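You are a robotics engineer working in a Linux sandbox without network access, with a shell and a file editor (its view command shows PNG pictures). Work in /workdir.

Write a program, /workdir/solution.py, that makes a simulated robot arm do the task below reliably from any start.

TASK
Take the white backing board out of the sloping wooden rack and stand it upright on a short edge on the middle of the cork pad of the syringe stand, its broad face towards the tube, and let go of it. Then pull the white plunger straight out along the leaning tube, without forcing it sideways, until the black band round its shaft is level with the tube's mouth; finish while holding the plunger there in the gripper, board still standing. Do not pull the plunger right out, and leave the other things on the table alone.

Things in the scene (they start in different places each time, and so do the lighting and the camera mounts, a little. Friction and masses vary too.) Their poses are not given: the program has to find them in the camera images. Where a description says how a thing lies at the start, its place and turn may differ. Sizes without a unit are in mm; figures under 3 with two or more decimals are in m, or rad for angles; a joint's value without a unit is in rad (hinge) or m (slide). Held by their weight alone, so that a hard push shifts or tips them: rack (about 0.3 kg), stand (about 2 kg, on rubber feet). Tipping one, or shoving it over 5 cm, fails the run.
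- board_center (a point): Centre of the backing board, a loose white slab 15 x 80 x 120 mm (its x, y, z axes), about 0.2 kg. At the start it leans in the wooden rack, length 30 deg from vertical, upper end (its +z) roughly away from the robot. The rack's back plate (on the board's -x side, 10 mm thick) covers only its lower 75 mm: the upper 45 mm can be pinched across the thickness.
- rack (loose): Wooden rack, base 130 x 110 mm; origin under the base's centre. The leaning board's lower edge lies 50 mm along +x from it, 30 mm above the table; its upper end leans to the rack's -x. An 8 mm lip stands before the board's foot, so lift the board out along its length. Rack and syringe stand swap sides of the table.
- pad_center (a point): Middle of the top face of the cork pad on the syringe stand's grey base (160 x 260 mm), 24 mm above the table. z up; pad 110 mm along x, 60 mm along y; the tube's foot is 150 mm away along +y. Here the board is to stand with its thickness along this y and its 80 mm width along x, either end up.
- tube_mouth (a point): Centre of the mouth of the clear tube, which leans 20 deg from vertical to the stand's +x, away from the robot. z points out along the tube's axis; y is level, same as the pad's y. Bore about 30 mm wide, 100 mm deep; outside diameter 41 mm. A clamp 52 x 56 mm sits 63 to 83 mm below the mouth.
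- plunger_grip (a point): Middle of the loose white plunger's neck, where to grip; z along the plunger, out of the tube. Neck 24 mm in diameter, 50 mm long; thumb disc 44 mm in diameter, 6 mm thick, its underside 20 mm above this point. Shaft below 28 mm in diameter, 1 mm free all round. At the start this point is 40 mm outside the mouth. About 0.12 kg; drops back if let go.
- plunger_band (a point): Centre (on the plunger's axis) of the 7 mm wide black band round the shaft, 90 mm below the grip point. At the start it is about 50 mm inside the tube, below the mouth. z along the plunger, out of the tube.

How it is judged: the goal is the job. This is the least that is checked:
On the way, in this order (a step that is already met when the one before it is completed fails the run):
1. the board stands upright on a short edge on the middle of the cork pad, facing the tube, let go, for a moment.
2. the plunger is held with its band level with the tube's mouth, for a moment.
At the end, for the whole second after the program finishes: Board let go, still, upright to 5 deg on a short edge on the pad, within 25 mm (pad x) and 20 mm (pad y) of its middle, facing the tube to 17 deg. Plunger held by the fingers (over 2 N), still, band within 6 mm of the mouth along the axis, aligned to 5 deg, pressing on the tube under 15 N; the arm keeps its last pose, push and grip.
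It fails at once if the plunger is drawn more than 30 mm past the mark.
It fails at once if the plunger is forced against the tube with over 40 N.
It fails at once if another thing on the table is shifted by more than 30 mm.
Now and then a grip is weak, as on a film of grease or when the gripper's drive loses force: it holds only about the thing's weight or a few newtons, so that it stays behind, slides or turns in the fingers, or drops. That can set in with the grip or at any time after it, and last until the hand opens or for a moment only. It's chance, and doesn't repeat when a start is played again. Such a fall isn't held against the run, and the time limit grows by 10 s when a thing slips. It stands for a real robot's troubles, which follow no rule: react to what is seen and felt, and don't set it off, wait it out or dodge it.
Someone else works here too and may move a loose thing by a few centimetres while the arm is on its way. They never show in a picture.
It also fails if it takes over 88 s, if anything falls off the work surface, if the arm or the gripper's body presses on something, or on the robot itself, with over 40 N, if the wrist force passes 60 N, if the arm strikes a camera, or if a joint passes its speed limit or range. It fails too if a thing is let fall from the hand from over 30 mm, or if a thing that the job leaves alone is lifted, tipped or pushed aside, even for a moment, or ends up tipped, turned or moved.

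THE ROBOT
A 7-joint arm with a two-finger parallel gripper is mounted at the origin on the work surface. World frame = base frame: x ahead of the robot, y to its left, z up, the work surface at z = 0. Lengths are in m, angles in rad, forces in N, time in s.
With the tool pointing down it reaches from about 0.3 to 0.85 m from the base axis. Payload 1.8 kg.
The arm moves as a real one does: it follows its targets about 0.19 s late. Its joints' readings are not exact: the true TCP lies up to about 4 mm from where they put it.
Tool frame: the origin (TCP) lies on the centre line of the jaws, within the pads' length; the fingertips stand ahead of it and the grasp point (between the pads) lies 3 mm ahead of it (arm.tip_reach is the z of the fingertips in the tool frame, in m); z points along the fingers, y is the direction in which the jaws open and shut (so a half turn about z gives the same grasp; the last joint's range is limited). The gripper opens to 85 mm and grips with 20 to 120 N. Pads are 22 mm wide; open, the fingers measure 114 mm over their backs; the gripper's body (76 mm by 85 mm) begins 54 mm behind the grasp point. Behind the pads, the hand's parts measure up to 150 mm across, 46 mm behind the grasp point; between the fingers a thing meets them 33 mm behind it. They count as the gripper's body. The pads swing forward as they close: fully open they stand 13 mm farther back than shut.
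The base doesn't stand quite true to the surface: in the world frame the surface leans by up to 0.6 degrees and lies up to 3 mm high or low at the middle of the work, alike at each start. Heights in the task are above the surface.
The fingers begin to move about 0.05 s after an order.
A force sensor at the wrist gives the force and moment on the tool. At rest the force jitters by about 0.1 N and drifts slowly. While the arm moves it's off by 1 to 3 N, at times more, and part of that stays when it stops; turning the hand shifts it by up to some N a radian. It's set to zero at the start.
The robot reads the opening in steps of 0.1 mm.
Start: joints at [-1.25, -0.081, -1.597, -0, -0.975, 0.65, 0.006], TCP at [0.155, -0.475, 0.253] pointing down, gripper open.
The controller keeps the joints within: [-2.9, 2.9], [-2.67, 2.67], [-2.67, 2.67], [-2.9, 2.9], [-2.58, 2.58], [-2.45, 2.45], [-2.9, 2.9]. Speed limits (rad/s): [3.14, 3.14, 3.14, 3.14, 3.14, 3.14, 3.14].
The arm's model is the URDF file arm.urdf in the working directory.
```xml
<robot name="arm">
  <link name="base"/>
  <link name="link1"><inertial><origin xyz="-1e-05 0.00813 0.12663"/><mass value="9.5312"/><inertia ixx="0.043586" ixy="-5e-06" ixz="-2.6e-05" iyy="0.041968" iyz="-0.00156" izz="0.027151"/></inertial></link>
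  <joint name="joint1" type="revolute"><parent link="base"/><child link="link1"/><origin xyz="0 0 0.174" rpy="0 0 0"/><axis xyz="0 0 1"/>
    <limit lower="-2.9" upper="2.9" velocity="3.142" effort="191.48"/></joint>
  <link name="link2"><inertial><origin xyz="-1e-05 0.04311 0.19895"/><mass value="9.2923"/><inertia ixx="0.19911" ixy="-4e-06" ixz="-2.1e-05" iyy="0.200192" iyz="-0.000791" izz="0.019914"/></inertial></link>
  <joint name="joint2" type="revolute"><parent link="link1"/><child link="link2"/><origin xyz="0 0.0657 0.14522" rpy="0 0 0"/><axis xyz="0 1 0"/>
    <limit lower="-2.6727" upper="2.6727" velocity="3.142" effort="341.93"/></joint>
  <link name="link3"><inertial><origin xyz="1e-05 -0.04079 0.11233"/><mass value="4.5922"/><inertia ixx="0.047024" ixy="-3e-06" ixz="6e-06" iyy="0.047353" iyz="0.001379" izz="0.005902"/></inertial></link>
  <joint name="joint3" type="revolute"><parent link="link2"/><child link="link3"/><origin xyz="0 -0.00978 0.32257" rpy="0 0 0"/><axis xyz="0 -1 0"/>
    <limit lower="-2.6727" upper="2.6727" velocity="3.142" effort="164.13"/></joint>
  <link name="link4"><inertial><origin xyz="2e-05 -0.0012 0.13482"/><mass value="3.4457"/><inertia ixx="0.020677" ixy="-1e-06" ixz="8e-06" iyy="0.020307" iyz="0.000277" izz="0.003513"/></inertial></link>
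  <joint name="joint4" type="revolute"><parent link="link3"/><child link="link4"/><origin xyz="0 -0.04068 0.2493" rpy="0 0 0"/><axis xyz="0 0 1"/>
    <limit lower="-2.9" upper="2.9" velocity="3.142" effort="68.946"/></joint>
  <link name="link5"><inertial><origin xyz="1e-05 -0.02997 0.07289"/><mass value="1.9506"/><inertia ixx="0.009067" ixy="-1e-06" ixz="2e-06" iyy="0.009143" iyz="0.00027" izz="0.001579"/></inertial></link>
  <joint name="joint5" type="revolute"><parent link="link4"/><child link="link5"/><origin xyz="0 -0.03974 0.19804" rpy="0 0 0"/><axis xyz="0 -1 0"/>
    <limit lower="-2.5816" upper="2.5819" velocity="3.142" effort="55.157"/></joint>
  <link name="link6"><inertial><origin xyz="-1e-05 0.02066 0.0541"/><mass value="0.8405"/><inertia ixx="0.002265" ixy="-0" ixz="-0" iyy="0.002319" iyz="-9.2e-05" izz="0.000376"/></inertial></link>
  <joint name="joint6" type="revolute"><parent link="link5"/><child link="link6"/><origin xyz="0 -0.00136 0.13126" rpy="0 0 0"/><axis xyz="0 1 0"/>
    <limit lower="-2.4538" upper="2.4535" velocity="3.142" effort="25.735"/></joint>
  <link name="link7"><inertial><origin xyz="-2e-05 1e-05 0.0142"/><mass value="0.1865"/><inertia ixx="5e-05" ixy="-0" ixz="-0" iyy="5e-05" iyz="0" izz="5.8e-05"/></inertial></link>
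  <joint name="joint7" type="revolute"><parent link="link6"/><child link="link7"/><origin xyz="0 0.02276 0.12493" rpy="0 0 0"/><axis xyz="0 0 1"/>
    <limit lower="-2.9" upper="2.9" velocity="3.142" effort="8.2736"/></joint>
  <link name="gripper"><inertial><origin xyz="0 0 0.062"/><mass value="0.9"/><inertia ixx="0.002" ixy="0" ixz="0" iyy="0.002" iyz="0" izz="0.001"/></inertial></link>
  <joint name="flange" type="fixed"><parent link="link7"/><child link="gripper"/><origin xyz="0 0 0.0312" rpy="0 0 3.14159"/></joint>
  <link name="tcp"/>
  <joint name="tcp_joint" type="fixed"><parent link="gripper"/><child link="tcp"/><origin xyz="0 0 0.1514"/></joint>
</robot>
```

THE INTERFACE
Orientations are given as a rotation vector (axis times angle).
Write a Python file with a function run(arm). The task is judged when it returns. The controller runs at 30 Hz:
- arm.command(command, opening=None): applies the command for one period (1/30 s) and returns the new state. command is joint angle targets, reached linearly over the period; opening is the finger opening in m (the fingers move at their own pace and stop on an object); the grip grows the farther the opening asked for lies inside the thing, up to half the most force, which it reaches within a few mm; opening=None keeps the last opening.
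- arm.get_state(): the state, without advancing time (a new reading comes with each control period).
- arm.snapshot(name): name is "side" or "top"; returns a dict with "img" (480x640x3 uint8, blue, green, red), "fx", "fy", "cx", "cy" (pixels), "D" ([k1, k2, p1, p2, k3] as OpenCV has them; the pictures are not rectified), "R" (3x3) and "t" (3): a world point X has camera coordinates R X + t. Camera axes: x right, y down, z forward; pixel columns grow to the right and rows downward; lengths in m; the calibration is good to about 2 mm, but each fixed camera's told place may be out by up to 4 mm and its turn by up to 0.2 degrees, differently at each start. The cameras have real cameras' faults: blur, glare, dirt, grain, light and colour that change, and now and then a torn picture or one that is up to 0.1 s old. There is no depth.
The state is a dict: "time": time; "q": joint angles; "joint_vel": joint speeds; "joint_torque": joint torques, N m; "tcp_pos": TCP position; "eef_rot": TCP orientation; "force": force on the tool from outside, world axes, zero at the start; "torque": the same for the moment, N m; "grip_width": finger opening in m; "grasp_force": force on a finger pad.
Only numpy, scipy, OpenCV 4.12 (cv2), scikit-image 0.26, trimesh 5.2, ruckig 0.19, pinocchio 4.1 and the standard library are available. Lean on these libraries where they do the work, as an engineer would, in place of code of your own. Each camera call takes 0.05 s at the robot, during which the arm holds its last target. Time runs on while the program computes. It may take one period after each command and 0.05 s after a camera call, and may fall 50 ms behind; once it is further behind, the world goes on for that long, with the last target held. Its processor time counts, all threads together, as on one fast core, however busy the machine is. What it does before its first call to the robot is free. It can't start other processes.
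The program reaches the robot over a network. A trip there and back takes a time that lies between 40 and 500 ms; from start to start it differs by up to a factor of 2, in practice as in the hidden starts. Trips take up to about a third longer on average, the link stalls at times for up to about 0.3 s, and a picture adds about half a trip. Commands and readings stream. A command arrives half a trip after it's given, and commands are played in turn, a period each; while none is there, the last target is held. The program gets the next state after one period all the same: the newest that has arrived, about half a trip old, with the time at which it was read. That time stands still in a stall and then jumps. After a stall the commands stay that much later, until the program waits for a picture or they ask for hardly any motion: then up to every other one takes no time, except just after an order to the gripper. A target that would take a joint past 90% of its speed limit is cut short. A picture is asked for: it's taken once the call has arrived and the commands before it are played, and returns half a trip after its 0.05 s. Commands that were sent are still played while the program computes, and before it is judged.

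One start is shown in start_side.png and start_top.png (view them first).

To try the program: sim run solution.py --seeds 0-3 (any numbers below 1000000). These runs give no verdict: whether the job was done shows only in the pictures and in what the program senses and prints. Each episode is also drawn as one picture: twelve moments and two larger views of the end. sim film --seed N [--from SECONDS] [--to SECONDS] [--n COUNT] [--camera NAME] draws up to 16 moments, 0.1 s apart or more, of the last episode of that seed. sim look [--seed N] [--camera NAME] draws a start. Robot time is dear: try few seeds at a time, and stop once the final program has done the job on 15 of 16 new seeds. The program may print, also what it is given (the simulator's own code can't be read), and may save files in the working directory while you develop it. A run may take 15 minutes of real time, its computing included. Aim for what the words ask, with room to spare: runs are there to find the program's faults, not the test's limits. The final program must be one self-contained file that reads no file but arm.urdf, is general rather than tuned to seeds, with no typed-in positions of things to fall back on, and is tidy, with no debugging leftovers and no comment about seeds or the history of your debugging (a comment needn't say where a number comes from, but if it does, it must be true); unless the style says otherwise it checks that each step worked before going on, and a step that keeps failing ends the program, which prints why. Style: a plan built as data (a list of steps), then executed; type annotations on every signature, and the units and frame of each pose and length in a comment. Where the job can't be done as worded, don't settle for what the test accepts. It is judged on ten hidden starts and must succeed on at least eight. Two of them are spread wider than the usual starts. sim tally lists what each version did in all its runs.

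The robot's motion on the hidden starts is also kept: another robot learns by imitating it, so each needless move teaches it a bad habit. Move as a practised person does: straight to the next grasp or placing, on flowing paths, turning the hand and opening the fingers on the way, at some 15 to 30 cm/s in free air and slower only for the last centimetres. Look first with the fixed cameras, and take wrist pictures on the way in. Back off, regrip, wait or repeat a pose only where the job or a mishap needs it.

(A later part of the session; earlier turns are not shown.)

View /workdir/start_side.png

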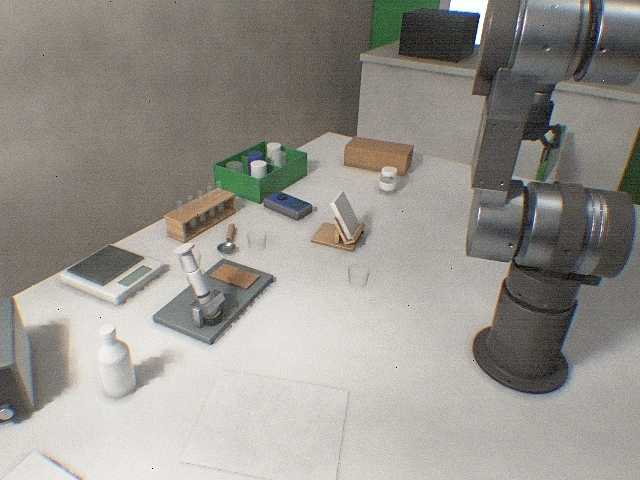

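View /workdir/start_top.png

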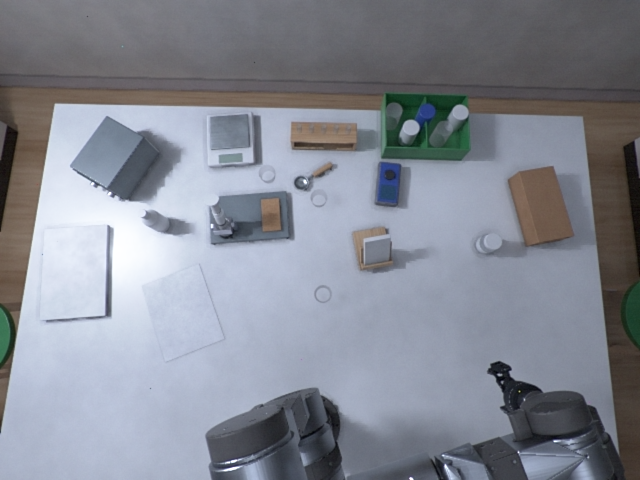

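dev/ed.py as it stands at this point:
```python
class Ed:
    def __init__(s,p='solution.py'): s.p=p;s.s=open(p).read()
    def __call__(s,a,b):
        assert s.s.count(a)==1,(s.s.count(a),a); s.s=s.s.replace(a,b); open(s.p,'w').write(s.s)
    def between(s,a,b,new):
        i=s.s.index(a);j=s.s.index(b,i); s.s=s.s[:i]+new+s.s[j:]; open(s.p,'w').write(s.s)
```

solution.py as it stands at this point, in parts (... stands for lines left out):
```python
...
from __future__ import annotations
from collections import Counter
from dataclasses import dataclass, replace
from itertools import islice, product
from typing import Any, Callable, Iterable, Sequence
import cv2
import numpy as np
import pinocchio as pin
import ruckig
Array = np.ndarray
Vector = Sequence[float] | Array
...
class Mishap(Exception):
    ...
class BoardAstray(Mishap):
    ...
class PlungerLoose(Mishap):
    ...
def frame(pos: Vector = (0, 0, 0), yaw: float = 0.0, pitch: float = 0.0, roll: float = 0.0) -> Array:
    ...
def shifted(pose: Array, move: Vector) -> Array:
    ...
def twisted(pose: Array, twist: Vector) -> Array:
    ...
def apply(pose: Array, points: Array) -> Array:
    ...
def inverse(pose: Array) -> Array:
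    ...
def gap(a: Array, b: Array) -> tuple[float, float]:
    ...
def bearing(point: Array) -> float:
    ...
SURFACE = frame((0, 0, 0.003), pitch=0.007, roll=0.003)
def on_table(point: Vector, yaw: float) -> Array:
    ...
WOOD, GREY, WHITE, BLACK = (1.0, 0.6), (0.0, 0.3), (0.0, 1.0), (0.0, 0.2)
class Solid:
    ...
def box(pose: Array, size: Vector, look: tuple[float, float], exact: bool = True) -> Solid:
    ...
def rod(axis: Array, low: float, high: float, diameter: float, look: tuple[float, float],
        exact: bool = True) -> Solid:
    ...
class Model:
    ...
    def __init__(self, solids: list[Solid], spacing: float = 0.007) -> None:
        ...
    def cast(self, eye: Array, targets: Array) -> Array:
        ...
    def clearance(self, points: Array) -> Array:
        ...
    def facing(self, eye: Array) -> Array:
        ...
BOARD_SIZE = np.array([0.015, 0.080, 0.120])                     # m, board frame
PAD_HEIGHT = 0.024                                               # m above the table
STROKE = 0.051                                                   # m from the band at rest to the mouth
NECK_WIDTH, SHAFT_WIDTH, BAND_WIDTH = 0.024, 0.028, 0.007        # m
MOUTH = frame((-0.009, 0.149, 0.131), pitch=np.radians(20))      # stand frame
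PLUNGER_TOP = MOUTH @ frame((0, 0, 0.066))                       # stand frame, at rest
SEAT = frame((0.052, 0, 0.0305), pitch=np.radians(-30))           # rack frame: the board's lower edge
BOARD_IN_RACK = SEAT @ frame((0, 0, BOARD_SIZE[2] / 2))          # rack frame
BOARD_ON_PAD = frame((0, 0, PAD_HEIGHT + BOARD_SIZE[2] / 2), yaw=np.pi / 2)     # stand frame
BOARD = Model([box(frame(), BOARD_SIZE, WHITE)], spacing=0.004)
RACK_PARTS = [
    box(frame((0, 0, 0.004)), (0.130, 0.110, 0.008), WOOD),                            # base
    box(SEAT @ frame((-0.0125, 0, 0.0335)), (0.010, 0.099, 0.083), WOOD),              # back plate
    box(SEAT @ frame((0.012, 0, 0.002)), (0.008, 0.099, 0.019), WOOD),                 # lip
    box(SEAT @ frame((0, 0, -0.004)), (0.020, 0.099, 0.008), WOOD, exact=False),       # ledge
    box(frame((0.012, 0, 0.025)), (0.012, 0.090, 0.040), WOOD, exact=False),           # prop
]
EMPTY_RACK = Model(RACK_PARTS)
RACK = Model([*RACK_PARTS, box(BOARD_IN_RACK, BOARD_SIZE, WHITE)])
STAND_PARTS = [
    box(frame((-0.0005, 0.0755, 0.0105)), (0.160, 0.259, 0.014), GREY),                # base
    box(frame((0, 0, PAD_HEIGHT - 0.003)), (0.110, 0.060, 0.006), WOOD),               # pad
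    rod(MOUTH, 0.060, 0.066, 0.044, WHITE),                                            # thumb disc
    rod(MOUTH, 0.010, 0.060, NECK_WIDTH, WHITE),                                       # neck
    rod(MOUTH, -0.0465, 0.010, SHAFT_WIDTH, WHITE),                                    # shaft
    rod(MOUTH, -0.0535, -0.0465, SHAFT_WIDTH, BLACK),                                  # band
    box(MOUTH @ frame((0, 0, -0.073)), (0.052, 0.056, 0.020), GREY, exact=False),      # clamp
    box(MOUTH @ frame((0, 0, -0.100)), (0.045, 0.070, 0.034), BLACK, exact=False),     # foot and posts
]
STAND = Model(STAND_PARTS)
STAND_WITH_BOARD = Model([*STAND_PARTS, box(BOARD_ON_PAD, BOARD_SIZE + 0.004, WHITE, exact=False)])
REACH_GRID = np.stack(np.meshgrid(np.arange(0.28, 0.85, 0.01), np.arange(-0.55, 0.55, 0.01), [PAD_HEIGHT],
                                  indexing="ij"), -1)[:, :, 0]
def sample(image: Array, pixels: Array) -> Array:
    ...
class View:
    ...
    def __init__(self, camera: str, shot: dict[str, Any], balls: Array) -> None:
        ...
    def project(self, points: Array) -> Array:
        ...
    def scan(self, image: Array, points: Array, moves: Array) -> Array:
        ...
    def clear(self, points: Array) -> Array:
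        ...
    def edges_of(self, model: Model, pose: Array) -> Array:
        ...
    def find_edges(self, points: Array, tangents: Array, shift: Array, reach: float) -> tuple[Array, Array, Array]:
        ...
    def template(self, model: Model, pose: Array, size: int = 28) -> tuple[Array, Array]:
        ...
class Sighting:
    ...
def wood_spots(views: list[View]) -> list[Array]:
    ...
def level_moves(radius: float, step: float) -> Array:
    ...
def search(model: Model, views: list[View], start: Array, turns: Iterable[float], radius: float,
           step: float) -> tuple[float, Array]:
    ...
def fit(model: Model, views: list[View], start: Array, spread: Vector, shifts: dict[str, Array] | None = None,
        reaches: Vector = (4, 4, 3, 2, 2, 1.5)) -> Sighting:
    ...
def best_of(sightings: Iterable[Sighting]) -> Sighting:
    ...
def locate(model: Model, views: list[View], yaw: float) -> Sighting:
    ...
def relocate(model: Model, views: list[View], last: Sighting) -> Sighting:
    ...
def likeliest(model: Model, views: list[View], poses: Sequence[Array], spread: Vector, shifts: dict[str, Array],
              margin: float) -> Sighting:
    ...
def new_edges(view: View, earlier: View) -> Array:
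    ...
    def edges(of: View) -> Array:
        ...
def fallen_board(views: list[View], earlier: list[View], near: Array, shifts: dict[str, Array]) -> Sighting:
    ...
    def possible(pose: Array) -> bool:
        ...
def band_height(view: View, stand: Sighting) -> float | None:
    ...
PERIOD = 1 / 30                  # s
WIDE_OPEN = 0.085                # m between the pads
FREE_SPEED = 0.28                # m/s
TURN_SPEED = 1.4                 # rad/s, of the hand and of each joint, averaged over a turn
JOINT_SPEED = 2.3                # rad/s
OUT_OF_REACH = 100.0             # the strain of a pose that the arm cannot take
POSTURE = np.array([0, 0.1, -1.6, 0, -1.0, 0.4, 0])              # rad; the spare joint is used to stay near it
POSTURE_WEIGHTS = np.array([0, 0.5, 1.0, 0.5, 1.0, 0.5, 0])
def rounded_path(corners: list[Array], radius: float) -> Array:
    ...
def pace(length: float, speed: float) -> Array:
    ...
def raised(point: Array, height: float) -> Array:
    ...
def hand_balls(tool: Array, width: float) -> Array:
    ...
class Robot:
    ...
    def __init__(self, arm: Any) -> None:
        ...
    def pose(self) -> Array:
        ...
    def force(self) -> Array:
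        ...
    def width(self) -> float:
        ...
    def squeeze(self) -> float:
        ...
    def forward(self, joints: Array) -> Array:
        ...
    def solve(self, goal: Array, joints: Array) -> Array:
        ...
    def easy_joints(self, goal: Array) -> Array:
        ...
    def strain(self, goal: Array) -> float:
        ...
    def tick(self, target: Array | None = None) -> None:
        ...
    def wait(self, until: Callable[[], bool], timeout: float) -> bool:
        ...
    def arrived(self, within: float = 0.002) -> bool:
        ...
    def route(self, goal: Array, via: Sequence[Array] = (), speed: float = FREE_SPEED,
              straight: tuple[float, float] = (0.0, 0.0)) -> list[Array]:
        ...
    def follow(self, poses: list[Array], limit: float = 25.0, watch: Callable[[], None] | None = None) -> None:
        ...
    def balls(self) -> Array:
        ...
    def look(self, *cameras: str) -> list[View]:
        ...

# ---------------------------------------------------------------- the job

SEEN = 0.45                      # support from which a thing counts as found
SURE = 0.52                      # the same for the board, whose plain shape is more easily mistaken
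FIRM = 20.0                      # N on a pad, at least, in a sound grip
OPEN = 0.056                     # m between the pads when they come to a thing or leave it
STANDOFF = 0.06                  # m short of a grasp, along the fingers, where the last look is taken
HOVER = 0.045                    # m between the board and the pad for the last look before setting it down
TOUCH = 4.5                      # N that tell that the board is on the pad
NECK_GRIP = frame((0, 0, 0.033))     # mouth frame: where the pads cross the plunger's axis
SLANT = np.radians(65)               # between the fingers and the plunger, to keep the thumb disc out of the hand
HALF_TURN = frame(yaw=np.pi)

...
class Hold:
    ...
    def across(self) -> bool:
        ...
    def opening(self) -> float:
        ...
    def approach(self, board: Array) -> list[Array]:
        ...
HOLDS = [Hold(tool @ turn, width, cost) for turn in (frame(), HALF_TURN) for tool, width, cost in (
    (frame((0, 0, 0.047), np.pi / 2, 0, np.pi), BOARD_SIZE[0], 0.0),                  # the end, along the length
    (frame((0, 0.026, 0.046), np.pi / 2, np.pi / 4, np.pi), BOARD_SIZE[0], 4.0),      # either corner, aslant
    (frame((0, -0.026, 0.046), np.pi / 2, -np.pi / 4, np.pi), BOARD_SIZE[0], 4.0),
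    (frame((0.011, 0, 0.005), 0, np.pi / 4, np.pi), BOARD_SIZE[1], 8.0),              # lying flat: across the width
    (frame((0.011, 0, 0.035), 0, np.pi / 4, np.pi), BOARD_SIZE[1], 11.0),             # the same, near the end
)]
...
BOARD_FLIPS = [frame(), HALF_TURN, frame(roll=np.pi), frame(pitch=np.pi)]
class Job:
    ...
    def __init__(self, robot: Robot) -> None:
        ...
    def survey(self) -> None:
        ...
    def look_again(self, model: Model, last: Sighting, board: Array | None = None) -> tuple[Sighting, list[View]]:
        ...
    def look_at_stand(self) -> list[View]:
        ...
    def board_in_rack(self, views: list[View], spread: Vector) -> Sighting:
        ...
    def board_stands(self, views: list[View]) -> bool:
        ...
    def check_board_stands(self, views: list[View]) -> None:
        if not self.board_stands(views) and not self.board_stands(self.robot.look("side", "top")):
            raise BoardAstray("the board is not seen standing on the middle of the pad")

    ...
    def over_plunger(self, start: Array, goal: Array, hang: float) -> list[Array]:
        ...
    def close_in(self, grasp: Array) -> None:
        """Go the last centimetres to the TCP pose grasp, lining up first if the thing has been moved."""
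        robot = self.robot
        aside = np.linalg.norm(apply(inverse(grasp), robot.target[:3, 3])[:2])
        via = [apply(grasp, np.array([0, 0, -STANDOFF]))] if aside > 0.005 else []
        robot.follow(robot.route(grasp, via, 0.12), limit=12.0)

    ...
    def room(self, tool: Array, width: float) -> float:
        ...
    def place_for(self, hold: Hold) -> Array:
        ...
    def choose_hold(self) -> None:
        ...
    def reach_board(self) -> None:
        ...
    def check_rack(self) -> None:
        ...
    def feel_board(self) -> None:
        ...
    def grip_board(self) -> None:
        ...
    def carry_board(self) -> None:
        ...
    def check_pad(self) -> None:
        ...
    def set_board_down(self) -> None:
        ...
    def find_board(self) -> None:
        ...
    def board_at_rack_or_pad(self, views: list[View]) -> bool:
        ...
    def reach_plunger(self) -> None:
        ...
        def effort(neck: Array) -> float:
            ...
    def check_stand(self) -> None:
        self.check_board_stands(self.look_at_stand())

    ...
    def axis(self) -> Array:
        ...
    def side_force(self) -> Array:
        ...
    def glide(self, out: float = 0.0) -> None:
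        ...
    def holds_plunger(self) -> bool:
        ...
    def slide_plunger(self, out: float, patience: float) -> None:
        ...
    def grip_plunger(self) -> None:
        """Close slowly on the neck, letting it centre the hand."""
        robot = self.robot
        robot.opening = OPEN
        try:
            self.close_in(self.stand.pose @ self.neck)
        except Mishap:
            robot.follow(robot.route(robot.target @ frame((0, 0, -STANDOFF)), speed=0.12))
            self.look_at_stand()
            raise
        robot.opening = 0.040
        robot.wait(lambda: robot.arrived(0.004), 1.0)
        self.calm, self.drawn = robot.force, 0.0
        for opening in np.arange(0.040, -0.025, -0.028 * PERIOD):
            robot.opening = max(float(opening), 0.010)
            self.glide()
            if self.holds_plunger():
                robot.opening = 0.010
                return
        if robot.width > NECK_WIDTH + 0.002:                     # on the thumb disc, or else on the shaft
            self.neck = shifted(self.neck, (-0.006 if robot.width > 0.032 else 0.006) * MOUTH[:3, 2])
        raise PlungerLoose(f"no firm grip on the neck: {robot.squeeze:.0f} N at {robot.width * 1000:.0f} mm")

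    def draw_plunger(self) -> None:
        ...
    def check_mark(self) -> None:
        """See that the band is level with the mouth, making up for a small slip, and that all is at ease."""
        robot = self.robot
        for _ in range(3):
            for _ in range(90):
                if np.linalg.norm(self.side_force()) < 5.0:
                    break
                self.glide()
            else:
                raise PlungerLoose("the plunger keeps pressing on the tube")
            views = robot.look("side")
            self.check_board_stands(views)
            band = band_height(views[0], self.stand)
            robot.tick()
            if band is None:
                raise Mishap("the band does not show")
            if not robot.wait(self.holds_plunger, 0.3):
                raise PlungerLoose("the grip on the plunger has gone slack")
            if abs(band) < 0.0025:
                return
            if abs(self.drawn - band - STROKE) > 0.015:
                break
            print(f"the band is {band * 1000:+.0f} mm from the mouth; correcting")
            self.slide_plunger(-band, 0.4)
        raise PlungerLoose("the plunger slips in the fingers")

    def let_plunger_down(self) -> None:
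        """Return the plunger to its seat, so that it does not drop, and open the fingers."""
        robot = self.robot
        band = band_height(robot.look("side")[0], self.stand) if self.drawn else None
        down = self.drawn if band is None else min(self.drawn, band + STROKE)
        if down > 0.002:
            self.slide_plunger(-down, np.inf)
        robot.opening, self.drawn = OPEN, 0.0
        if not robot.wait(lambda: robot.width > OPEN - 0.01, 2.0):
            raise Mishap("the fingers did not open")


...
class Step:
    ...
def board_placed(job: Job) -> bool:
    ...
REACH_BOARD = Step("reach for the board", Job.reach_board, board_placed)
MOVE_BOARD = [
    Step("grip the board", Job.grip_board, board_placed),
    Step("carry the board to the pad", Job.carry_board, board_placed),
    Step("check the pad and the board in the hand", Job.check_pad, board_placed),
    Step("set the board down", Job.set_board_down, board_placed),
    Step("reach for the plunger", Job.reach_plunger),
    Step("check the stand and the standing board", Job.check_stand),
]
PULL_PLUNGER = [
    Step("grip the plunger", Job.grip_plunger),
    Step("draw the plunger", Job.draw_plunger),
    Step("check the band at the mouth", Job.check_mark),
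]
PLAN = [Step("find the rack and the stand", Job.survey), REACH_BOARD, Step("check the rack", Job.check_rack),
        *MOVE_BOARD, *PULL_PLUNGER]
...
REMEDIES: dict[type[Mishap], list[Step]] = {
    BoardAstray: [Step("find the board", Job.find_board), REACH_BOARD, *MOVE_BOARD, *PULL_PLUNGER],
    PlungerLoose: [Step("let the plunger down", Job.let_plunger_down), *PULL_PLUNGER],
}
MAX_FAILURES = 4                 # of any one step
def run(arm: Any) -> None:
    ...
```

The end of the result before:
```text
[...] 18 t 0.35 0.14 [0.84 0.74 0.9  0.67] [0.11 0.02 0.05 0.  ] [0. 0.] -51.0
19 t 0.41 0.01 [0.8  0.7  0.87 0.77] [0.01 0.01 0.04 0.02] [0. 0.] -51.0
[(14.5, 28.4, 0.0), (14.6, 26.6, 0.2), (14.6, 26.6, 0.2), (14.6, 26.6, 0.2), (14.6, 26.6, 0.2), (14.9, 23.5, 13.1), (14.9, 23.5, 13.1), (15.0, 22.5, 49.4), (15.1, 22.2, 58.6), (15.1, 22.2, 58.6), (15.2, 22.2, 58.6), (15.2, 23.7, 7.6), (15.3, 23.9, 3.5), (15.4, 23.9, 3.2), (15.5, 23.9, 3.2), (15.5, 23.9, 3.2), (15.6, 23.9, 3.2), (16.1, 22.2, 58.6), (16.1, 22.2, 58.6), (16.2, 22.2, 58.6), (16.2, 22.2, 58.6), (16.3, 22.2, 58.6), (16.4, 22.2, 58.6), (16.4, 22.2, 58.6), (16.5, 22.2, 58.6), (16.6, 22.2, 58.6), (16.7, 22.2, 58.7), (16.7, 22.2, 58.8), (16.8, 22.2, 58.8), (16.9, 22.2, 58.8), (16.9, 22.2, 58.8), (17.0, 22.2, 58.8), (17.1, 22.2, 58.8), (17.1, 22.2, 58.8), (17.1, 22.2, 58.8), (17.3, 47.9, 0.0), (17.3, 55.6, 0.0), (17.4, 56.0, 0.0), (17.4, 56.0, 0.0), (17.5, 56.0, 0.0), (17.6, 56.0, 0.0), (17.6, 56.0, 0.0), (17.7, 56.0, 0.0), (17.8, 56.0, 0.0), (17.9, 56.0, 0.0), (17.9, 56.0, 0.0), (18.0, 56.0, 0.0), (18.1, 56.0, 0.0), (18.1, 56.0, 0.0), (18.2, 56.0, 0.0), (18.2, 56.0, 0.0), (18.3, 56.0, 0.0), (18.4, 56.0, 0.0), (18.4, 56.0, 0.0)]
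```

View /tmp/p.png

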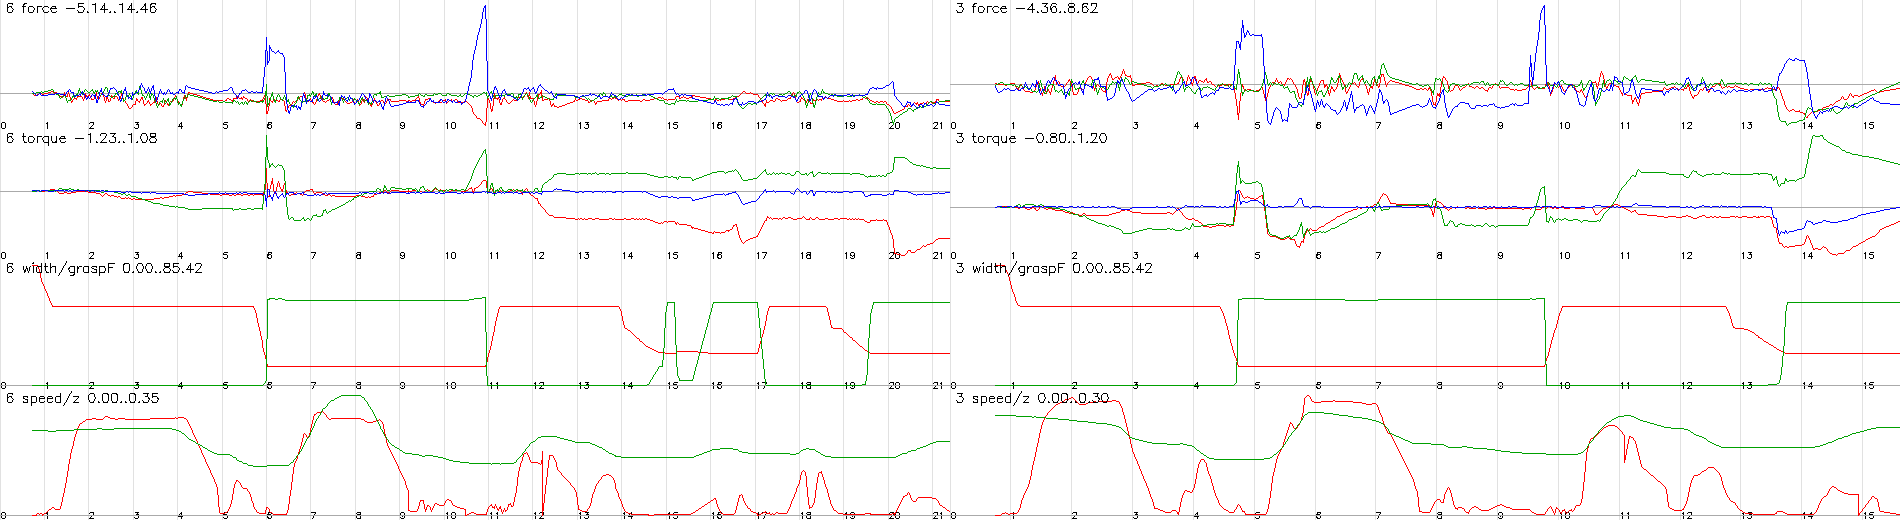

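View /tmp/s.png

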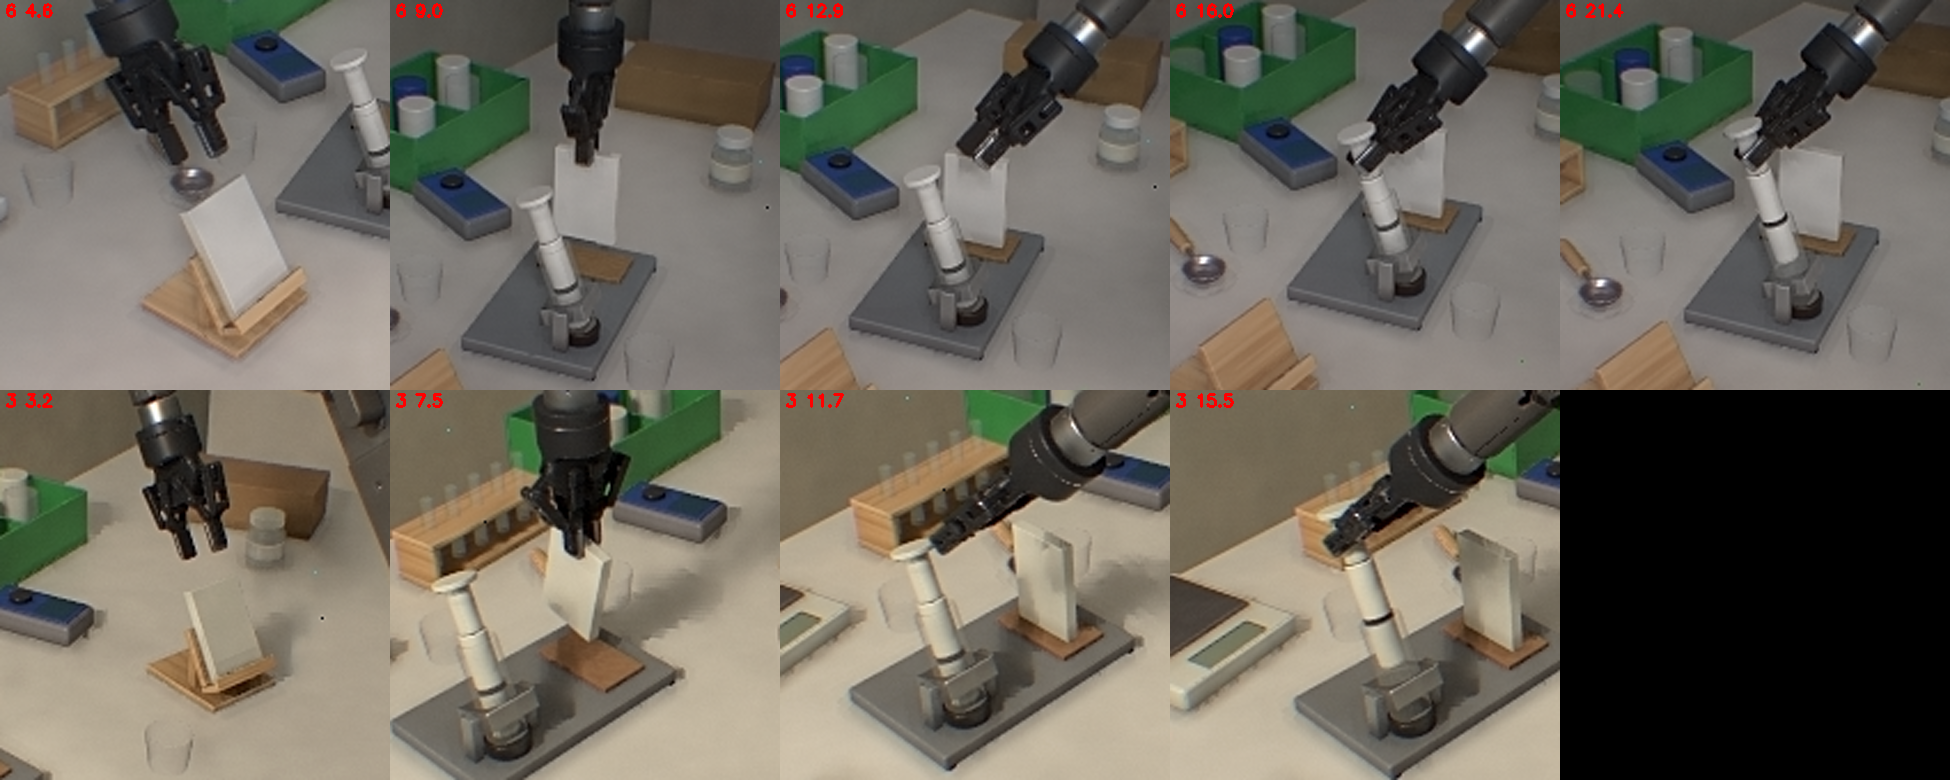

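```bash
cd /workdir; python - <<'E'
import sys; sys.path.insert(0,'dev')
from ed import Ed
e=Ed()
e('''        aside = np.linalg.norm(apply(inverse(grasp), robot.target[:3, 3])[:2])
        via = [apply(grasp, np.array([0, 0, -STANDOFF]))] if aside > 0.005 else []
''','''        start = apply(inverse(grasp), robot.target[:3, 3])       # in the grasp's tool frame
        askew = np.linalg.norm(start[:2]) > (0.005 if start[2] < -0.02 else 0.02)
        via = [apply(grasp, np.array([0, 0, -STANDOFF]))] if askew else []
''')
e("        robot.opening = OPEN\n        try:\n            self.close_in(self.stand","        try:\n            self.close_in(self.stand")
e("        robot.opening = 0.040\n","        robot.opening = AJAR\n")
e("np.arange(0.040, -0.025,","np.arange(AJAR, -0.025,")
e("STANDOFF = 0.06 ","AJAR = 0.040                     # m between the pads from which they close slowly on the neck\nSTANDOFF = 0.06 ")
e('''        robot.opening, self.drawn = OPEN, 0.0
        if not robot.wait(lambda: robot.width > OPEN - 0.01, 2.0):''','''        robot.opening, self.drawn = max(AJAR, robot.width + 0.012), 0.0
        if not robot.wait(lambda: robot.width > robot.opening - 0.004, 2.0):''')
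e('''            if abs(band) < 0.0025:
''','''            print(f"the band is {band * 1000:+.1f} mm from the mouth, "
                  f"with {np.linalg.norm(self.side_force()):.1f} N across the tube")
            if abs(band) < 0.0025:
''')
e('''            print(f"the band is {band * 1000:+.0f} mm from the mouth; correcting")\n''','')
e('''            raise BoardAstray("the board is not seen standing on the middle of the pad")
''','''            raise BoardAstray("the board is not seen standing on the middle of the pad")
''')
e('''        self.check_board_stands(self.look_at_stand())
''','''        """Take a last look before the grip: where the stand is now, and that the board has stayed upright."""
        self.check_board_stands(self.look_at_stand())
        x, y, _ = 1000 * apply(inverse(self.stand.pose), self.board[:3, 3])
        print(f"the board stands {x:+.0f} mm (x) and {y:+.0f} mm (y) from the pad's middle")
''')
E
sed -n '1,/the job$/p' solution.py | sed -n '185,620p'; python -m pyflakes solution.py 2>&1 | head; awk 'length>120' solution.py; wc -l solution.py
```

```text
    box(SEAT @ frame((0, 0, -0.004)), (0.020, 0.099, 0.008), WOOD, exact=False),       # ledge
    box(frame((0.012, 0, 0.025)), (0.012, 0.090, 0.040), WOOD, exact=False),           # prop
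]
EMPTY_RACK = Model(RACK_PARTS)
RACK = Model([*RACK_PARTS, box(BOARD_IN_RACK, BOARD_SIZE, WHITE)])
STAND_PARTS = [
    box(frame((-0.0005, 0.0755, 0.0105)), (0.160, 0.259, 0.014), GREY),                # base
    box(frame((0, 0, PAD_HEIGHT - 0.003)), (0.110, 0.060, 0.006), WOOD),               # pad
    rod(MOUTH, 0.060, 0.066, 0.044, WHITE),                                            # thumb disc
    rod(MOUTH, 0.010, 0.060, NECK_WIDTH, WHITE),                                       # neck
    rod(MOUTH, -0.0465, 0.010, SHAFT_WIDTH, WHITE),                                    # shaft
    rod(MOUTH, -0.0535, -0.0465, SHAFT_WIDTH, BLACK),                                  # band
    box(MOUTH @ frame((0, 0, -0.073)), (0.052, 0.056, 0.020), GREY, exact=False),      # clamp
    box(MOUTH @ frame((0, 0, -0.100)), (0.045, 0.070, 0.034), BLACK, exact=False),     # foot and posts
]
STAND = Model(STAND_PARTS)
STAND_WITH_BOARD = Model([*STAND_PARTS, box(BOARD_ON_PAD, BOARD_SIZE + 0.004, WHITE, exact=False)])


# ---------------------------------------------------------------- seeing

# Points 1 cm apart over the arm's reach, at the pad's height (m).
REACH_GRID = np.stack(np.meshgrid(np.arange(0.28, 0.85, 0.01), np.arange(-0.55, 0.55, 0.01), [PAD_HEIGHT],
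                                  indexing="ij"), -1)[:, :, 0]


def sample(image: Array, pixels: Array) -> Array:
    """The image's values at an (n, m, 2) array of pixel places."""
    return cv2.remap(image, pixels.astype(np.float32), None, cv2.INTER_LINEAR, borderMode=cv2.BORDER_REPLICATE)


class View:
    """One rectified picture, and what is known to block the sight in it."""

    def __init__(self, camera: str, shot: dict[str, Any], balls: Array) -> None:
        """balls: rows of x, y, z, radius (m) that cover the arm."""
        lens = np.array([[shot["fx"], 0, shot["cx"]], [0, shot["fy"], shot["cy"]], [0, 0, 1]])
        turn = np.array(shot["R"])
        self.camera, self.balls, self.focal = camera, balls, shot["fx"]
        self.screens: list[tuple[Model, Array]] = []      # other things and their poses
        self.matrix, self.eye = lens @ turn, -turn.T @ np.array(shot["t"])
        image = cv2.undistort(shot["img"], lens, np.array(shot["D"], float)).astype(np.float32) + 10
        self.colour = cv2.sqrt(image)
        blue, green, red = cv2.split(cv2.log(cv2.GaussianBlur(image, (0, 0), 1.2)))
        warmth = np.minimum(red - green, (red - blue) / 2)
        warmth -= np.median(sample(warmth, self.project(REACH_GRID)))
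        self.cues = cv2.merge([np.clip(warmth, 0, 0.15), green])

    def project(self, points: Array) -> Array:
        """Pixel places of points (m)."""
        seen = (points - self.eye) @ self.matrix.T
        return seen[..., :2] / seen[..., 2:]

    def scan(self, image: Array, points: Array, moves: Array) -> Array:
        """The image's values at the points (m), one row for each of the moves (m) applied to them."""
        seen = np.float32((points - self.eye) @ self.matrix.T) + np.float32(moves @ self.matrix.T)[:, None]
        return sample(image, cv2.merge([seen[..., 0] / seen[..., 2], seen[..., 1] / seen[..., 2]]))

    def clear(self, points: Array) -> Array:
        """Which of the points (m) are hidden neither by the arm nor by a screen."""
        rays, centres = points - self.eye, self.balls[:, :3] - self.eye
        reach = np.linalg.norm(rays, axis=1, keepdims=True)
        along = rays / reach @ centres.T
        free = ~(((centres**2).sum(1) - along**2 < self.balls[:, 3] ** 2) & (along < reach + 0.02)).any(1)
        for model, pose in self.screens:
            back = inverse(pose)
            free &= model.cast(apply(back, self.eye), apply(back, points)).min(1) > 0.998
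        return free

    def edges_of(self, model: Model, pose: Array) -> Array:
        """Indices of the model's edge points that show when it is at pose."""
        index = model.facing(apply(inverse(pose), self.eye))
        return index[self.clear(apply(pose, model.points[index]))]

    def find_edges(self, points: Array, tangents: Array, shift: Array, reach: float) -> tuple[Array, Array, Array]:
        """Look `reach` px to both sides of each edge point (m), seen `shift` px off its told place.

        Returns the edge's normal in the picture, its offset along that (px) and its clarity (0 to 1).
        """
        pixels = self.project(points)
        along = self.project(points + 0.001 * tangents) - pixels
        along /= np.linalg.norm(along, axis=1, keepdims=True)
        normal = along[:, ::-1] * [1, -1]
        offsets = np.arange(-reach - 1, reach + 1.01, 0.5)
        lines = (pixels + shift)[:, None] + offsets[None, :, None] * normal[:, None]
        profile = sum(sample(self.colour, lines + k * along[:, None]) for k in (-1, 0, 1)) / 3
        slope = np.linalg.norm(profile[:, 2:] - profile[:, :-2], axis=2)
        inner, offsets = slope[:, 1:-1], offsets[2:-2]
        peak = (inner >= slope[:, :-2]) & (inner > slope[:, 2:])
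        best = (peak * inner / (inner + 0.5) * np.exp(-0.5 * (offsets / (0.6 * reach)) ** 2)).argmax(1)
        rows = np.arange(len(points))
        before, at, after = (slope[rows, best + k] for k in range(3))
        fine = 0.25 * np.clip((before - after) / np.minimum(before - 2 * at + after, -1e-6), -1, 1)
        return normal, offsets[best] + fine, peak[rows, best] * at**2 / (at**2 + 0.3**2)

    def template(self, model: Model, pose: Array, size: int = 28) -> tuple[Array, Array]:
        """Points (m) seen on the model at pose and on the table round it, and how each should look."""
        outline = self.project(apply(pose, model.points[::4]))
        pixels = np.stack(np.meshgrid(*np.linspace(outline.min(0) - 8, outline.max(0) + 8, size).T), -1)
        back = inverse(pose)
        eye = apply(back, self.eye)
        rays = np.c_[pixels.reshape(-1, 2), np.ones(size * size)] @ (back[:3, :3] @ inverse(self.matrix)).T
        hits = model.cast(eye, eye + rays)
        depth = hits.min(1)
        on = np.isfinite(depth)
        near = cv2.dilate(on.reshape(size, size).astype(np.uint8), np.ones((5, 5))).ravel() > 0
        depth[~on] = -eye[2] / rays[~on, 2]
        points = apply(pose, eye + rays * depth[:, None])[near]
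        looks = np.where(on[:, None], model.looks[hits.argmin(1)], WHITE)[near]
        free = self.clear(points)
        return points[free], looks[free]


@dataclass
class Sighting:
    pose: Array                  # of the thing
    shifts: dict[str, Array]     # per camera: how far its told calibration is out there (px)
    support: float               # share of the thing's edges found where the pose puts them


def wood_spots(views: list[View]) -> list[Array]:
    """Middles (m) of the largest patches of wood or cork within reach."""
    heat = sum(cv2.GaussianBlur(sample(v.cues, v.project(REACH_GRID))[..., 0], (0, 0), 2.5) for v in views)
    peaks = np.argwhere((heat == cv2.dilate(heat, np.ones((9, 9)))) & (heat > 0.2 * heat.max()))
    return [REACH_GRID[i, j] for i, j in sorted(peaks, key=lambda p: -heat[p[0], p[1]])[:8]]


def level_moves(radius: float, step: float) -> Array:
    """A square grid of moves (m) in x and y."""
    span = np.arange(-radius, radius + step / 2, step)
    return np.stack(np.meshgrid(span, span, [0]), -1).reshape(-1, 3)


def search(model: Model, views: list[View], start: Array, turns: Iterable[float], radius: float,
           step: float) -> tuple[float, Array]:
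    """Best match of colours, and its pose, within radius (m) of start and turned by one of turns (deg)."""
    moves = level_moves(radius, step)
    best = (-np.inf, start)
    for turn in turns:
        pose = start @ frame(yaw=np.radians(turn))
        score, total = np.zeros(len(moves)), 1
        for view in views:
            points, looks = view.template(model, pose)
            if len(points) < 60:
                continue
            cues = view.scan(view.cues, points, moves)
            for k, (weight, noise) in enumerate(((0.6, 0.01), (0.4, 0.03))):
                want, got = looks[:, k] - looks[:, k].mean(), np.ascontiguousarray(cues[..., k])
                score += weight * (got @ want) / (want.std() + 0.01) / np.hypot(got.std(1), noise)
            total += len(points)
        if score.max() / total > best[0]:
            best = (score.max() / total, shifted(pose, moves[score.argmax()]))
    return best


def fit(model: Model, views: list[View], start: Array, spread: Vector, shifts: dict[str, Array] | None = None,
        reaches: Vector = (4, 4, 3, 2, 2, 1.5)) -> Sighting:
    """Fit the model's edges to the pictures, looking as far as each of reaches (px) in turn.

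    spread: how far the pose may be from start along (m) and about (rad) its own axes.
    The cameras' shifts (px) are fitted too unless they are given.
    """
    state = np.zeros(6 + 2 * len(views))
    known = np.array([shifts[v.camera] if shifts else (0, 0) for v in views])
    prior = np.diag(np.maximum(np.r_[spread, np.full(known.size, 0 if shifts else 1.3)], 1e-6) ** -2.0)
    shown = [view.edges_of(model, start) for view in views]
    if sum(map(len, shown)) < 20:
        return Sighting(start, shifts or {}, 0.0)
    for reach in reaches:
        pose, found = twisted(start, state[:6]), []
        for k, (view, index) in enumerate(zip(views, shown)):
            if len(index) == 0:
                continue
            own = slice(6 + 2 * k, 8 + 2 * k)
            points = apply(pose, model.points[index])
            normal, offset, clarity = view.find_edges(points, model.tangents[index] @ pose[:3, :3].T,
                                                      known[k] + state[own], reach)
            moved = view.project(points + 1e-4 * pose[:3, :3].T[:, None]) - view.project(points)
            slope = (moved * normal).sum(2).T / 1e-4
            rows = np.zeros((len(index), len(state)))
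            rows[:, :3], rows[:, 3:6], rows[:, own] = slope, np.cross(model.points[index], slope), normal
            found.append((rows, offset, clarity))
        rows, offset, clarity = (np.concatenate(part) for part in zip(*found))
        step = np.zeros_like(state)
        for _ in range(4):
            weight = clarity / (1 + ((offset - rows @ step) / (0.35 * reach)) ** 2) ** 2
            step = np.linalg.solve(rows.T @ (rows * weight[:, None]) + prior,
                                   rows.T @ (weight * offset) - prior @ state)
        state += step
    support = float(np.mean(clarity * (np.abs(offset - rows @ step) < 0.8)))
    fitted = {view.camera: shift for view, shift in zip(views, state[6:].reshape(-1, 2))}
    return Sighting(twisted(start, state[:6]), shifts or fitted, support)


def best_of(sightings: Iterable[Sighting]) -> Sighting:
    return max(sightings, key=lambda sighting: sighting.support)


def locate(model: Model, views: list[View], yaw: float) -> Sighting:
    """Find a thing that has a patch of wood colour and is turned within 70 deg of yaw (rad)."""
    guesses = [search(model, views, on_table(spot, yaw), range(-60, 61, 15), 0.036, 0.012)
               for spot in wood_spots(views)]
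    best = Sighting(frame(), {}, 0.0)
    for _, guess in sorted(guesses, key=lambda guess: -guess[0]):
        _, pose = search(model, views, guess, range(-16, 17, 4), 0.016, 0.004)
        starts = [on_table(pose[:3, 3], bearing(pose[:3, 0]) + turn) for turn in (-0.2, -0.1, 0, 0.1, 0.2)]
        best = best_of([best, *(fit(model, views, start, (0.01, 0.01, 0.001, 0, 0, 0.1)) for start in starts)])
        if best.support > 0.65:
            break
    return best


def relocate(model: Model, views: list[View], last: Sighting) -> Sighting:
    """Find a thing again that may have been pushed some centimetres; keeps `last` if it has not."""
    flat = (0.01, 0.01, 0, 0, 0, 0.1)
    now = fit(model, views, last.pose, flat, last.shifts)
    if now.support < 0.75:
        _, pose = search(model, views, last.pose, range(-24, 25, 8), 0.064, 0.008)
        _, pose = search(model, views, pose, range(-12, 13, 4), 0.024, 0.004)
        starts = [pose @ frame(move, turn) for move in level_moves(0.008, 0.008) for turn in (-0.07, 0, 0.07)]
        other = best_of(fit(model, views, start, flat, last.shifts, (4, 3, 2, 1.5)) for start in starts)
        other = fit(model, views, other.pose, flat, last.shifts)
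        now = other if other.support > now.support + 0.03 else now
    distance, angle = gap(now.pose, last.pose)
    return replace(last, support=now.support) if distance < 0.003 and angle < 0.03 else now


def likeliest(model: Model, views: list[View], poses: Sequence[Array], spread: Vector, shifts: dict[str, Array],
              margin: float) -> Sighting:
    """Fit from each of the poses. The first is the expected one: another must beat its support by margin."""
    expected, *others = (fit(model, views, pose, spread, shifts, (3, 2, 2, 1.5)) for pose in poses)
    other = best_of(others)
    return other if other.support > expected.support + margin else expected


def new_edges(view: View, earlier: View) -> Array:
    """Picture (0 to 1) of the edges that the earlier view lacks, without those on wood and on the arm."""
    def edges(of: View) -> Array:
        smooth = cv2.GaussianBlur(of.colour, (0, 0), 0.9)
        dx, dy = (np.int16(100 * cv2.Sobel(smooth, -1, *order)) for order in ((1, 0), (0, 1)))
        noise = float(np.median(np.abs(dx))) + 2
        return cv2.Canny(dx, dy, 2.5 * noise, 5 * noise, L2gradient=True) / np.float32(255)

    fresh = edges(view) * (1 - 0.7 * cv2.dilate(edges(earlier), np.ones((3, 3))))
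    fresh[view.cues[..., 0] > 0.1] = 0
    for ball in view.balls:
        radius = view.focal * ball[3] / np.linalg.norm(ball[:3] - view.eye)
        cv2.circle(fresh, view.project(ball[:3]).astype(int), int(radius), 0, -1)
    return cv2.GaussianBlur(cv2.dilate(fresh, np.ones((3, 3))), (0, 0), 0.8)


def fallen_board(views: list[View], earlier: list[View], near: Array, shifts: dict[str, Array]) -> Sighting:
    """Find the board within 0.2 m of the point `near` (m): flat, propped on something, or on an edge."""
    fresh = [new_edges(view, before) for view, before in zip(views, earlier)]
    flat = frame(pitch=-np.pi / 2)
    rests = [(flat, 0, 180), (flat, PAD_HEIGHT - 0.003, 180), (frame(roll=np.pi / 2), 0, 180), (frame(), 0, 180)]
    rests += [(frame(pitch=tilt) @ flat, 0, 360) for tilt in (0.22, 0.5, 0.85)]
    rests += [(frame(roll=tilt) @ flat, 0, 360) for tilt in (0.3, 0.7)]
    moves, guesses = level_moves(0.2, 0.007), []
    core = BOARD.points[::25] * 0.7

    def possible(pose: Array) -> bool:
        """Whether a board at this pose is outside the table and the other known things."""
        return apply(inverse(SURFACE) @ pose, BOARD.points)[:, 2].min() > -0.005 and all(
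            model.clearance(apply(inverse(at) @ pose, core)).min() > -0.002 for model, at in views[0].screens)

    for rest, height, circle in rests:
        lift = (0, 0, height + np.abs(rest[2, :3]) @ BOARD_SIZE / 2)
        found = []
        for yaw in np.radians(range(0, circle, 10)):
            pose = on_table(near, yaw) @ shifted(rest, lift)
            shown = [apply(pose, BOARD.points[BOARD.facing(apply(inverse(pose), v.eye))[::4]]) for v in views]
            score = sum(v.scan(image, points, moves).mean(1) for v, image, points in zip(views, fresh, shown))
            score *= score == cv2.dilate(score.reshape(round(len(moves) ** 0.5), -1), np.ones((3, 3))).ravel()
            found += [(score[k], shifted(pose, moves[k])) for k in np.argsort(-score)[:4]]
        guesses += islice(filter(possible, (pose for _, pose in sorted(found, key=lambda f: -f[0]))), 10)
    loose = (0.004, 0.004, 0.004, 0.1, 0.1, 0.1)
    fits = sorted((fit(BOARD, views, pose, loose, shifts, (5, 4, 3, 2, 1.5)) for pose in guesses),
                  key=lambda seen: -seen.support)
    fits += [fit(BOARD, views, seen.pose, loose, shifts) for seen in fits[:10]]
    return best_of([Sighting(frame(near), shifts, 0.0), *(seen for seen in fits if possible(seen.pose))])


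def band_height(view: View, stand: Sighting) -> float | None:
    """How far out of the tube's mouth the black band is (m, mouth frame z); None if it does not show."""
    mouth = stand.pose @ MOUTH
    step = 0.0005
    heights = np.arange(-0.064, 0.030, step)
    angles = bearing(apply(inverse(mouth), view.eye)) + np.linspace(-0.7, 0.7, 9)
    z, a = np.meshgrid(heights, angles, indexing="ij")
    points = apply(mouth, np.stack([np.cos(a) * SHAFT_WIDTH / 2, np.sin(a) * SHAFT_WIDTH / 2, z], -1))
    light = sample(view.colour, view.project(points) + stand.shifts[view.camera]).mean((1, 2))
    width = round(BAND_WIDTH / step)
    light = np.convolve(light, np.ones(width // 2) / (width // 2), "same")
    dip = 1 - light[width:-width] / np.minimum(light[:-2 * width], light[2 * width:])
    dip *= view.clear(points[:, 4])[width:-width]
    return float(heights[width + dip.argmax()]) if dip.max() > 0.08 else None


# ---------------------------------------------------------------- moving

PERIOD = 1 / 30                  # s
WIDE_OPEN = 0.085                # m between the pads
FREE_SPEED = 0.28                # m/s
TURN_SPEED = 1.4                 # rad/s, of the hand and of each joint, averaged over a turn
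JOINT_SPEED = 2.3                # rad/s
OUT_OF_REACH = 100.0             # the strain of a pose that the arm cannot take
POSTURE = np.array([0, 0.1, -1.6, 0, -1.0, 0.4, 0])              # rad; the spare joint is used to stay near it
POSTURE_WEIGHTS = np.array([0, 0.5, 1.0, 0.5, 1.0, 0.5, 0])


def rounded_path(corners: list[Array], radius: float) -> Array:
    """Points (m) along a line through the corners (m), each cut from up to radius (m) away."""
    corners = [c for i, c in enumerate(corners) if i == 0 or np.linalg.norm(c - corners[i - 1]) > 1e-5]
    points, u = [corners[0]], np.linspace(0, 1, 25)[:, None]
    for before, corner, after in zip(corners, corners[1:], corners[2:]):
        a, b = (corner + (p - corner) * min(0.5, radius / np.linalg.norm(p - corner)) for p in (before, after))
        points += list((1 - u) ** 2 * a + 2 * u * (1 - u) * corner + u**2 * b)
    return np.array([*points, corners[-1]])


def pace(length: float, speed: float) -> Array:
    """Share of a way of the given length (m) covered after each period, at up to speed (m/s)."""
    task, motion = ruckig.InputParameter(1), ruckig.Trajectory(1)
    task.target_position, task.max_velocity = [length], [speed]
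    task.max_acceleration, task.max_jerk = [0.7], [4.0]
    ruckig.Ruckig(1).calculate(task, motion)
    times = np.linspace(0, motion.duration, int(motion.duration / PERIOD) + 2)[1:]
    return np.array([motion.at_time(t)[0][0] for t in times]) / length


def raised(point: Array, height: float) -> Array:
    """The point (m) `height` (m) higher; near the end of the arm's reach, also a little nearer the base."""
    radius = np.linalg.norm(point[:2])
    return np.r_[point[:2] * (1 - np.clip(radius - 0.70, 0, 0.04) / radius), point[2] + height]


def hand_balls(tool: Array, width: float) -> Array:
    """Rows of x, y, z, radius (m) that cover the hand, with the TCP at tool and the pads width (m) apart."""
    tip = 0.012 - 0.013 * (width / WIDE_OPEN) ** 2
    limbs = [((0, 0, -0.31, 0.05), (0, 0, -0.09, 0.046))]         # tool frame
    for side in (-1, 1):
        joint = (0, side * (width / 2 + 0.016), tip - 0.035, 0.018)
        limbs += [((0, side * 0.04, -0.065, 0.025), joint), (joint, (0, side * (width / 2 + 0.005), tip, 0.012))]
    balls = np.vstack([np.linspace(a, b, 8) for a, b in limbs])
    return np.c_[apply(tool, balls[:, :3]), balls[:, 3]]


class Robot:
    """The arm, driven by poses of its TCP."""

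    def __init__(self, arm: Any) -> None:
        self.model = pin.buildModelFromUrdf("arm.urdf")
        self.data, self.tool = self.model.createData(), self.model.getFrameId("tcp")
        self.arm = arm
        self.state: dict[str, Any] = arm.get_state()
        self.joints = np.array(self.state["q"])          # rad, as last ordered
        self.target = self.forward(self.joints)          # TCP pose, as last ordered
        self.opening: float | None = None                # m, as last ordered

    @property
    def pose(self) -> Array:
        """TCP pose, as last read."""
        return self.forward(np.array(self.state["q"]))

    @property
    def force(self) -> Array:
        """Force on the hand (N), as last read."""
        return np.array(self.state["force"])

    @property
    def width(self) -> float:
        """Gap between the pads (m), as last read."""
        return float(self.state["grip_width"])

    @property
    def squeeze(self) -> float:
        """Force on a pad (N), as last read."""
        return float(self.state["grasp_force"])

    def forward(self, joints: Array) -> Array:
        """TCP pose at the given joint angles (rad)."""
        pin.framesForwardKinematics(self.model, self.data, joints)
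        return self.data.oMf[self.tool].homogeneous

    def solve(self, goal: Array, joints: Array) -> Array:
        """Joint angles (rad) near the given ones that put the TCP at goal."""
        distance, angle = gap(goal, self.forward(joints))
        drift = min(1.0, 5 * distance + angle) * POSTURE_WEIGHTS * (POSTURE - joints)
        for _ in range(30):
            now = self.forward(joints)
            error = np.r_[goal[:3, 3] - now[:3, 3], pin.log3(goal[:3, :3] @ now[:3, :3].T)]
            if np.linalg.norm(error) < 1e-5:
                break
            jacobian = pin.computeFrameJacobian(self.model, self.data, joints, self.tool, pin.LOCAL_WORLD_ALIGNED)
            step = drift + jacobian.T @ np.linalg.solve(jacobian @ jacobian.T + 1e-5 * np.eye(6),
                                                        error - jacobian @ drift)
            joints = np.clip(joints + step / max(1.0, np.abs(step).max() / 0.4),
                             self.model.lowerPositionLimit + 0.06, self.model.upperPositionLimit - 0.06)
            drift = np.zeros(7)
        return joints

    def easy_joints(self, goal: Array) -> Array:
        """Joint angles (rad) near the easy posture that put the TCP at goal, if it is in reach."""
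        joints = np.r_[bearing(goal[:3, 3]), POSTURE[1:]]
        turn = pin.log3(self.forward(joints)[:3, :3].T @ goal[:3, :3])
        joints[6] = turn[2]
        return self.solve(goal, joints)

    def strain(self, goal: Array) -> float:
        """How far from its easy posture the arm is with the TCP at goal; OUT_OF_REACH or more if it fails."""
        joints = self.easy_joints(goal)
        missed = max(gap(goal, self.forward(joints))) > 1e-3
        return float(np.sum((POSTURE_WEIGHTS * (joints - POSTURE)) ** 2) + 0.2 * joints[6] ** 2
                     + OUT_OF_REACH * missed)

    def tick(self, target: Array | None = None) -> None:
        """Spend a period going to the TCP pose `target` (more if a joint would be too fast), or holding."""
        target = self.target if target is None else target
        joints = self.solve(target, self.joints)
        if gap(target, self.forward(joints))[0] > 0.002:
            raise Mishap(f"the arm cannot reach {target[:3, 3].round(3)}")
        parts = int(np.abs(joints - self.joints).max() / (JOINT_SPEED * PERIOD)) + 1
        for between in np.linspace(self.joints, joints, parts + 1)[1:]:
            self.state = self.arm.command(between, self.opening)
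        self.joints, self.target = joints, target

    def wait(self, until: Callable[[], bool], timeout: float) -> bool:
        """Hold still until the condition is met, for at most timeout (s)."""
        for _ in range(round(timeout / PERIOD)):
            if until():
                return True
            self.tick()
        return until()

    def arrived(self, within: float = 0.002) -> bool:
                cost = (hold.cost + self.robot.strain(shifted(way[0], (0, 0, 0.015))) + self.robot.strain(self.place_for(hold))
1165 solution.py
```

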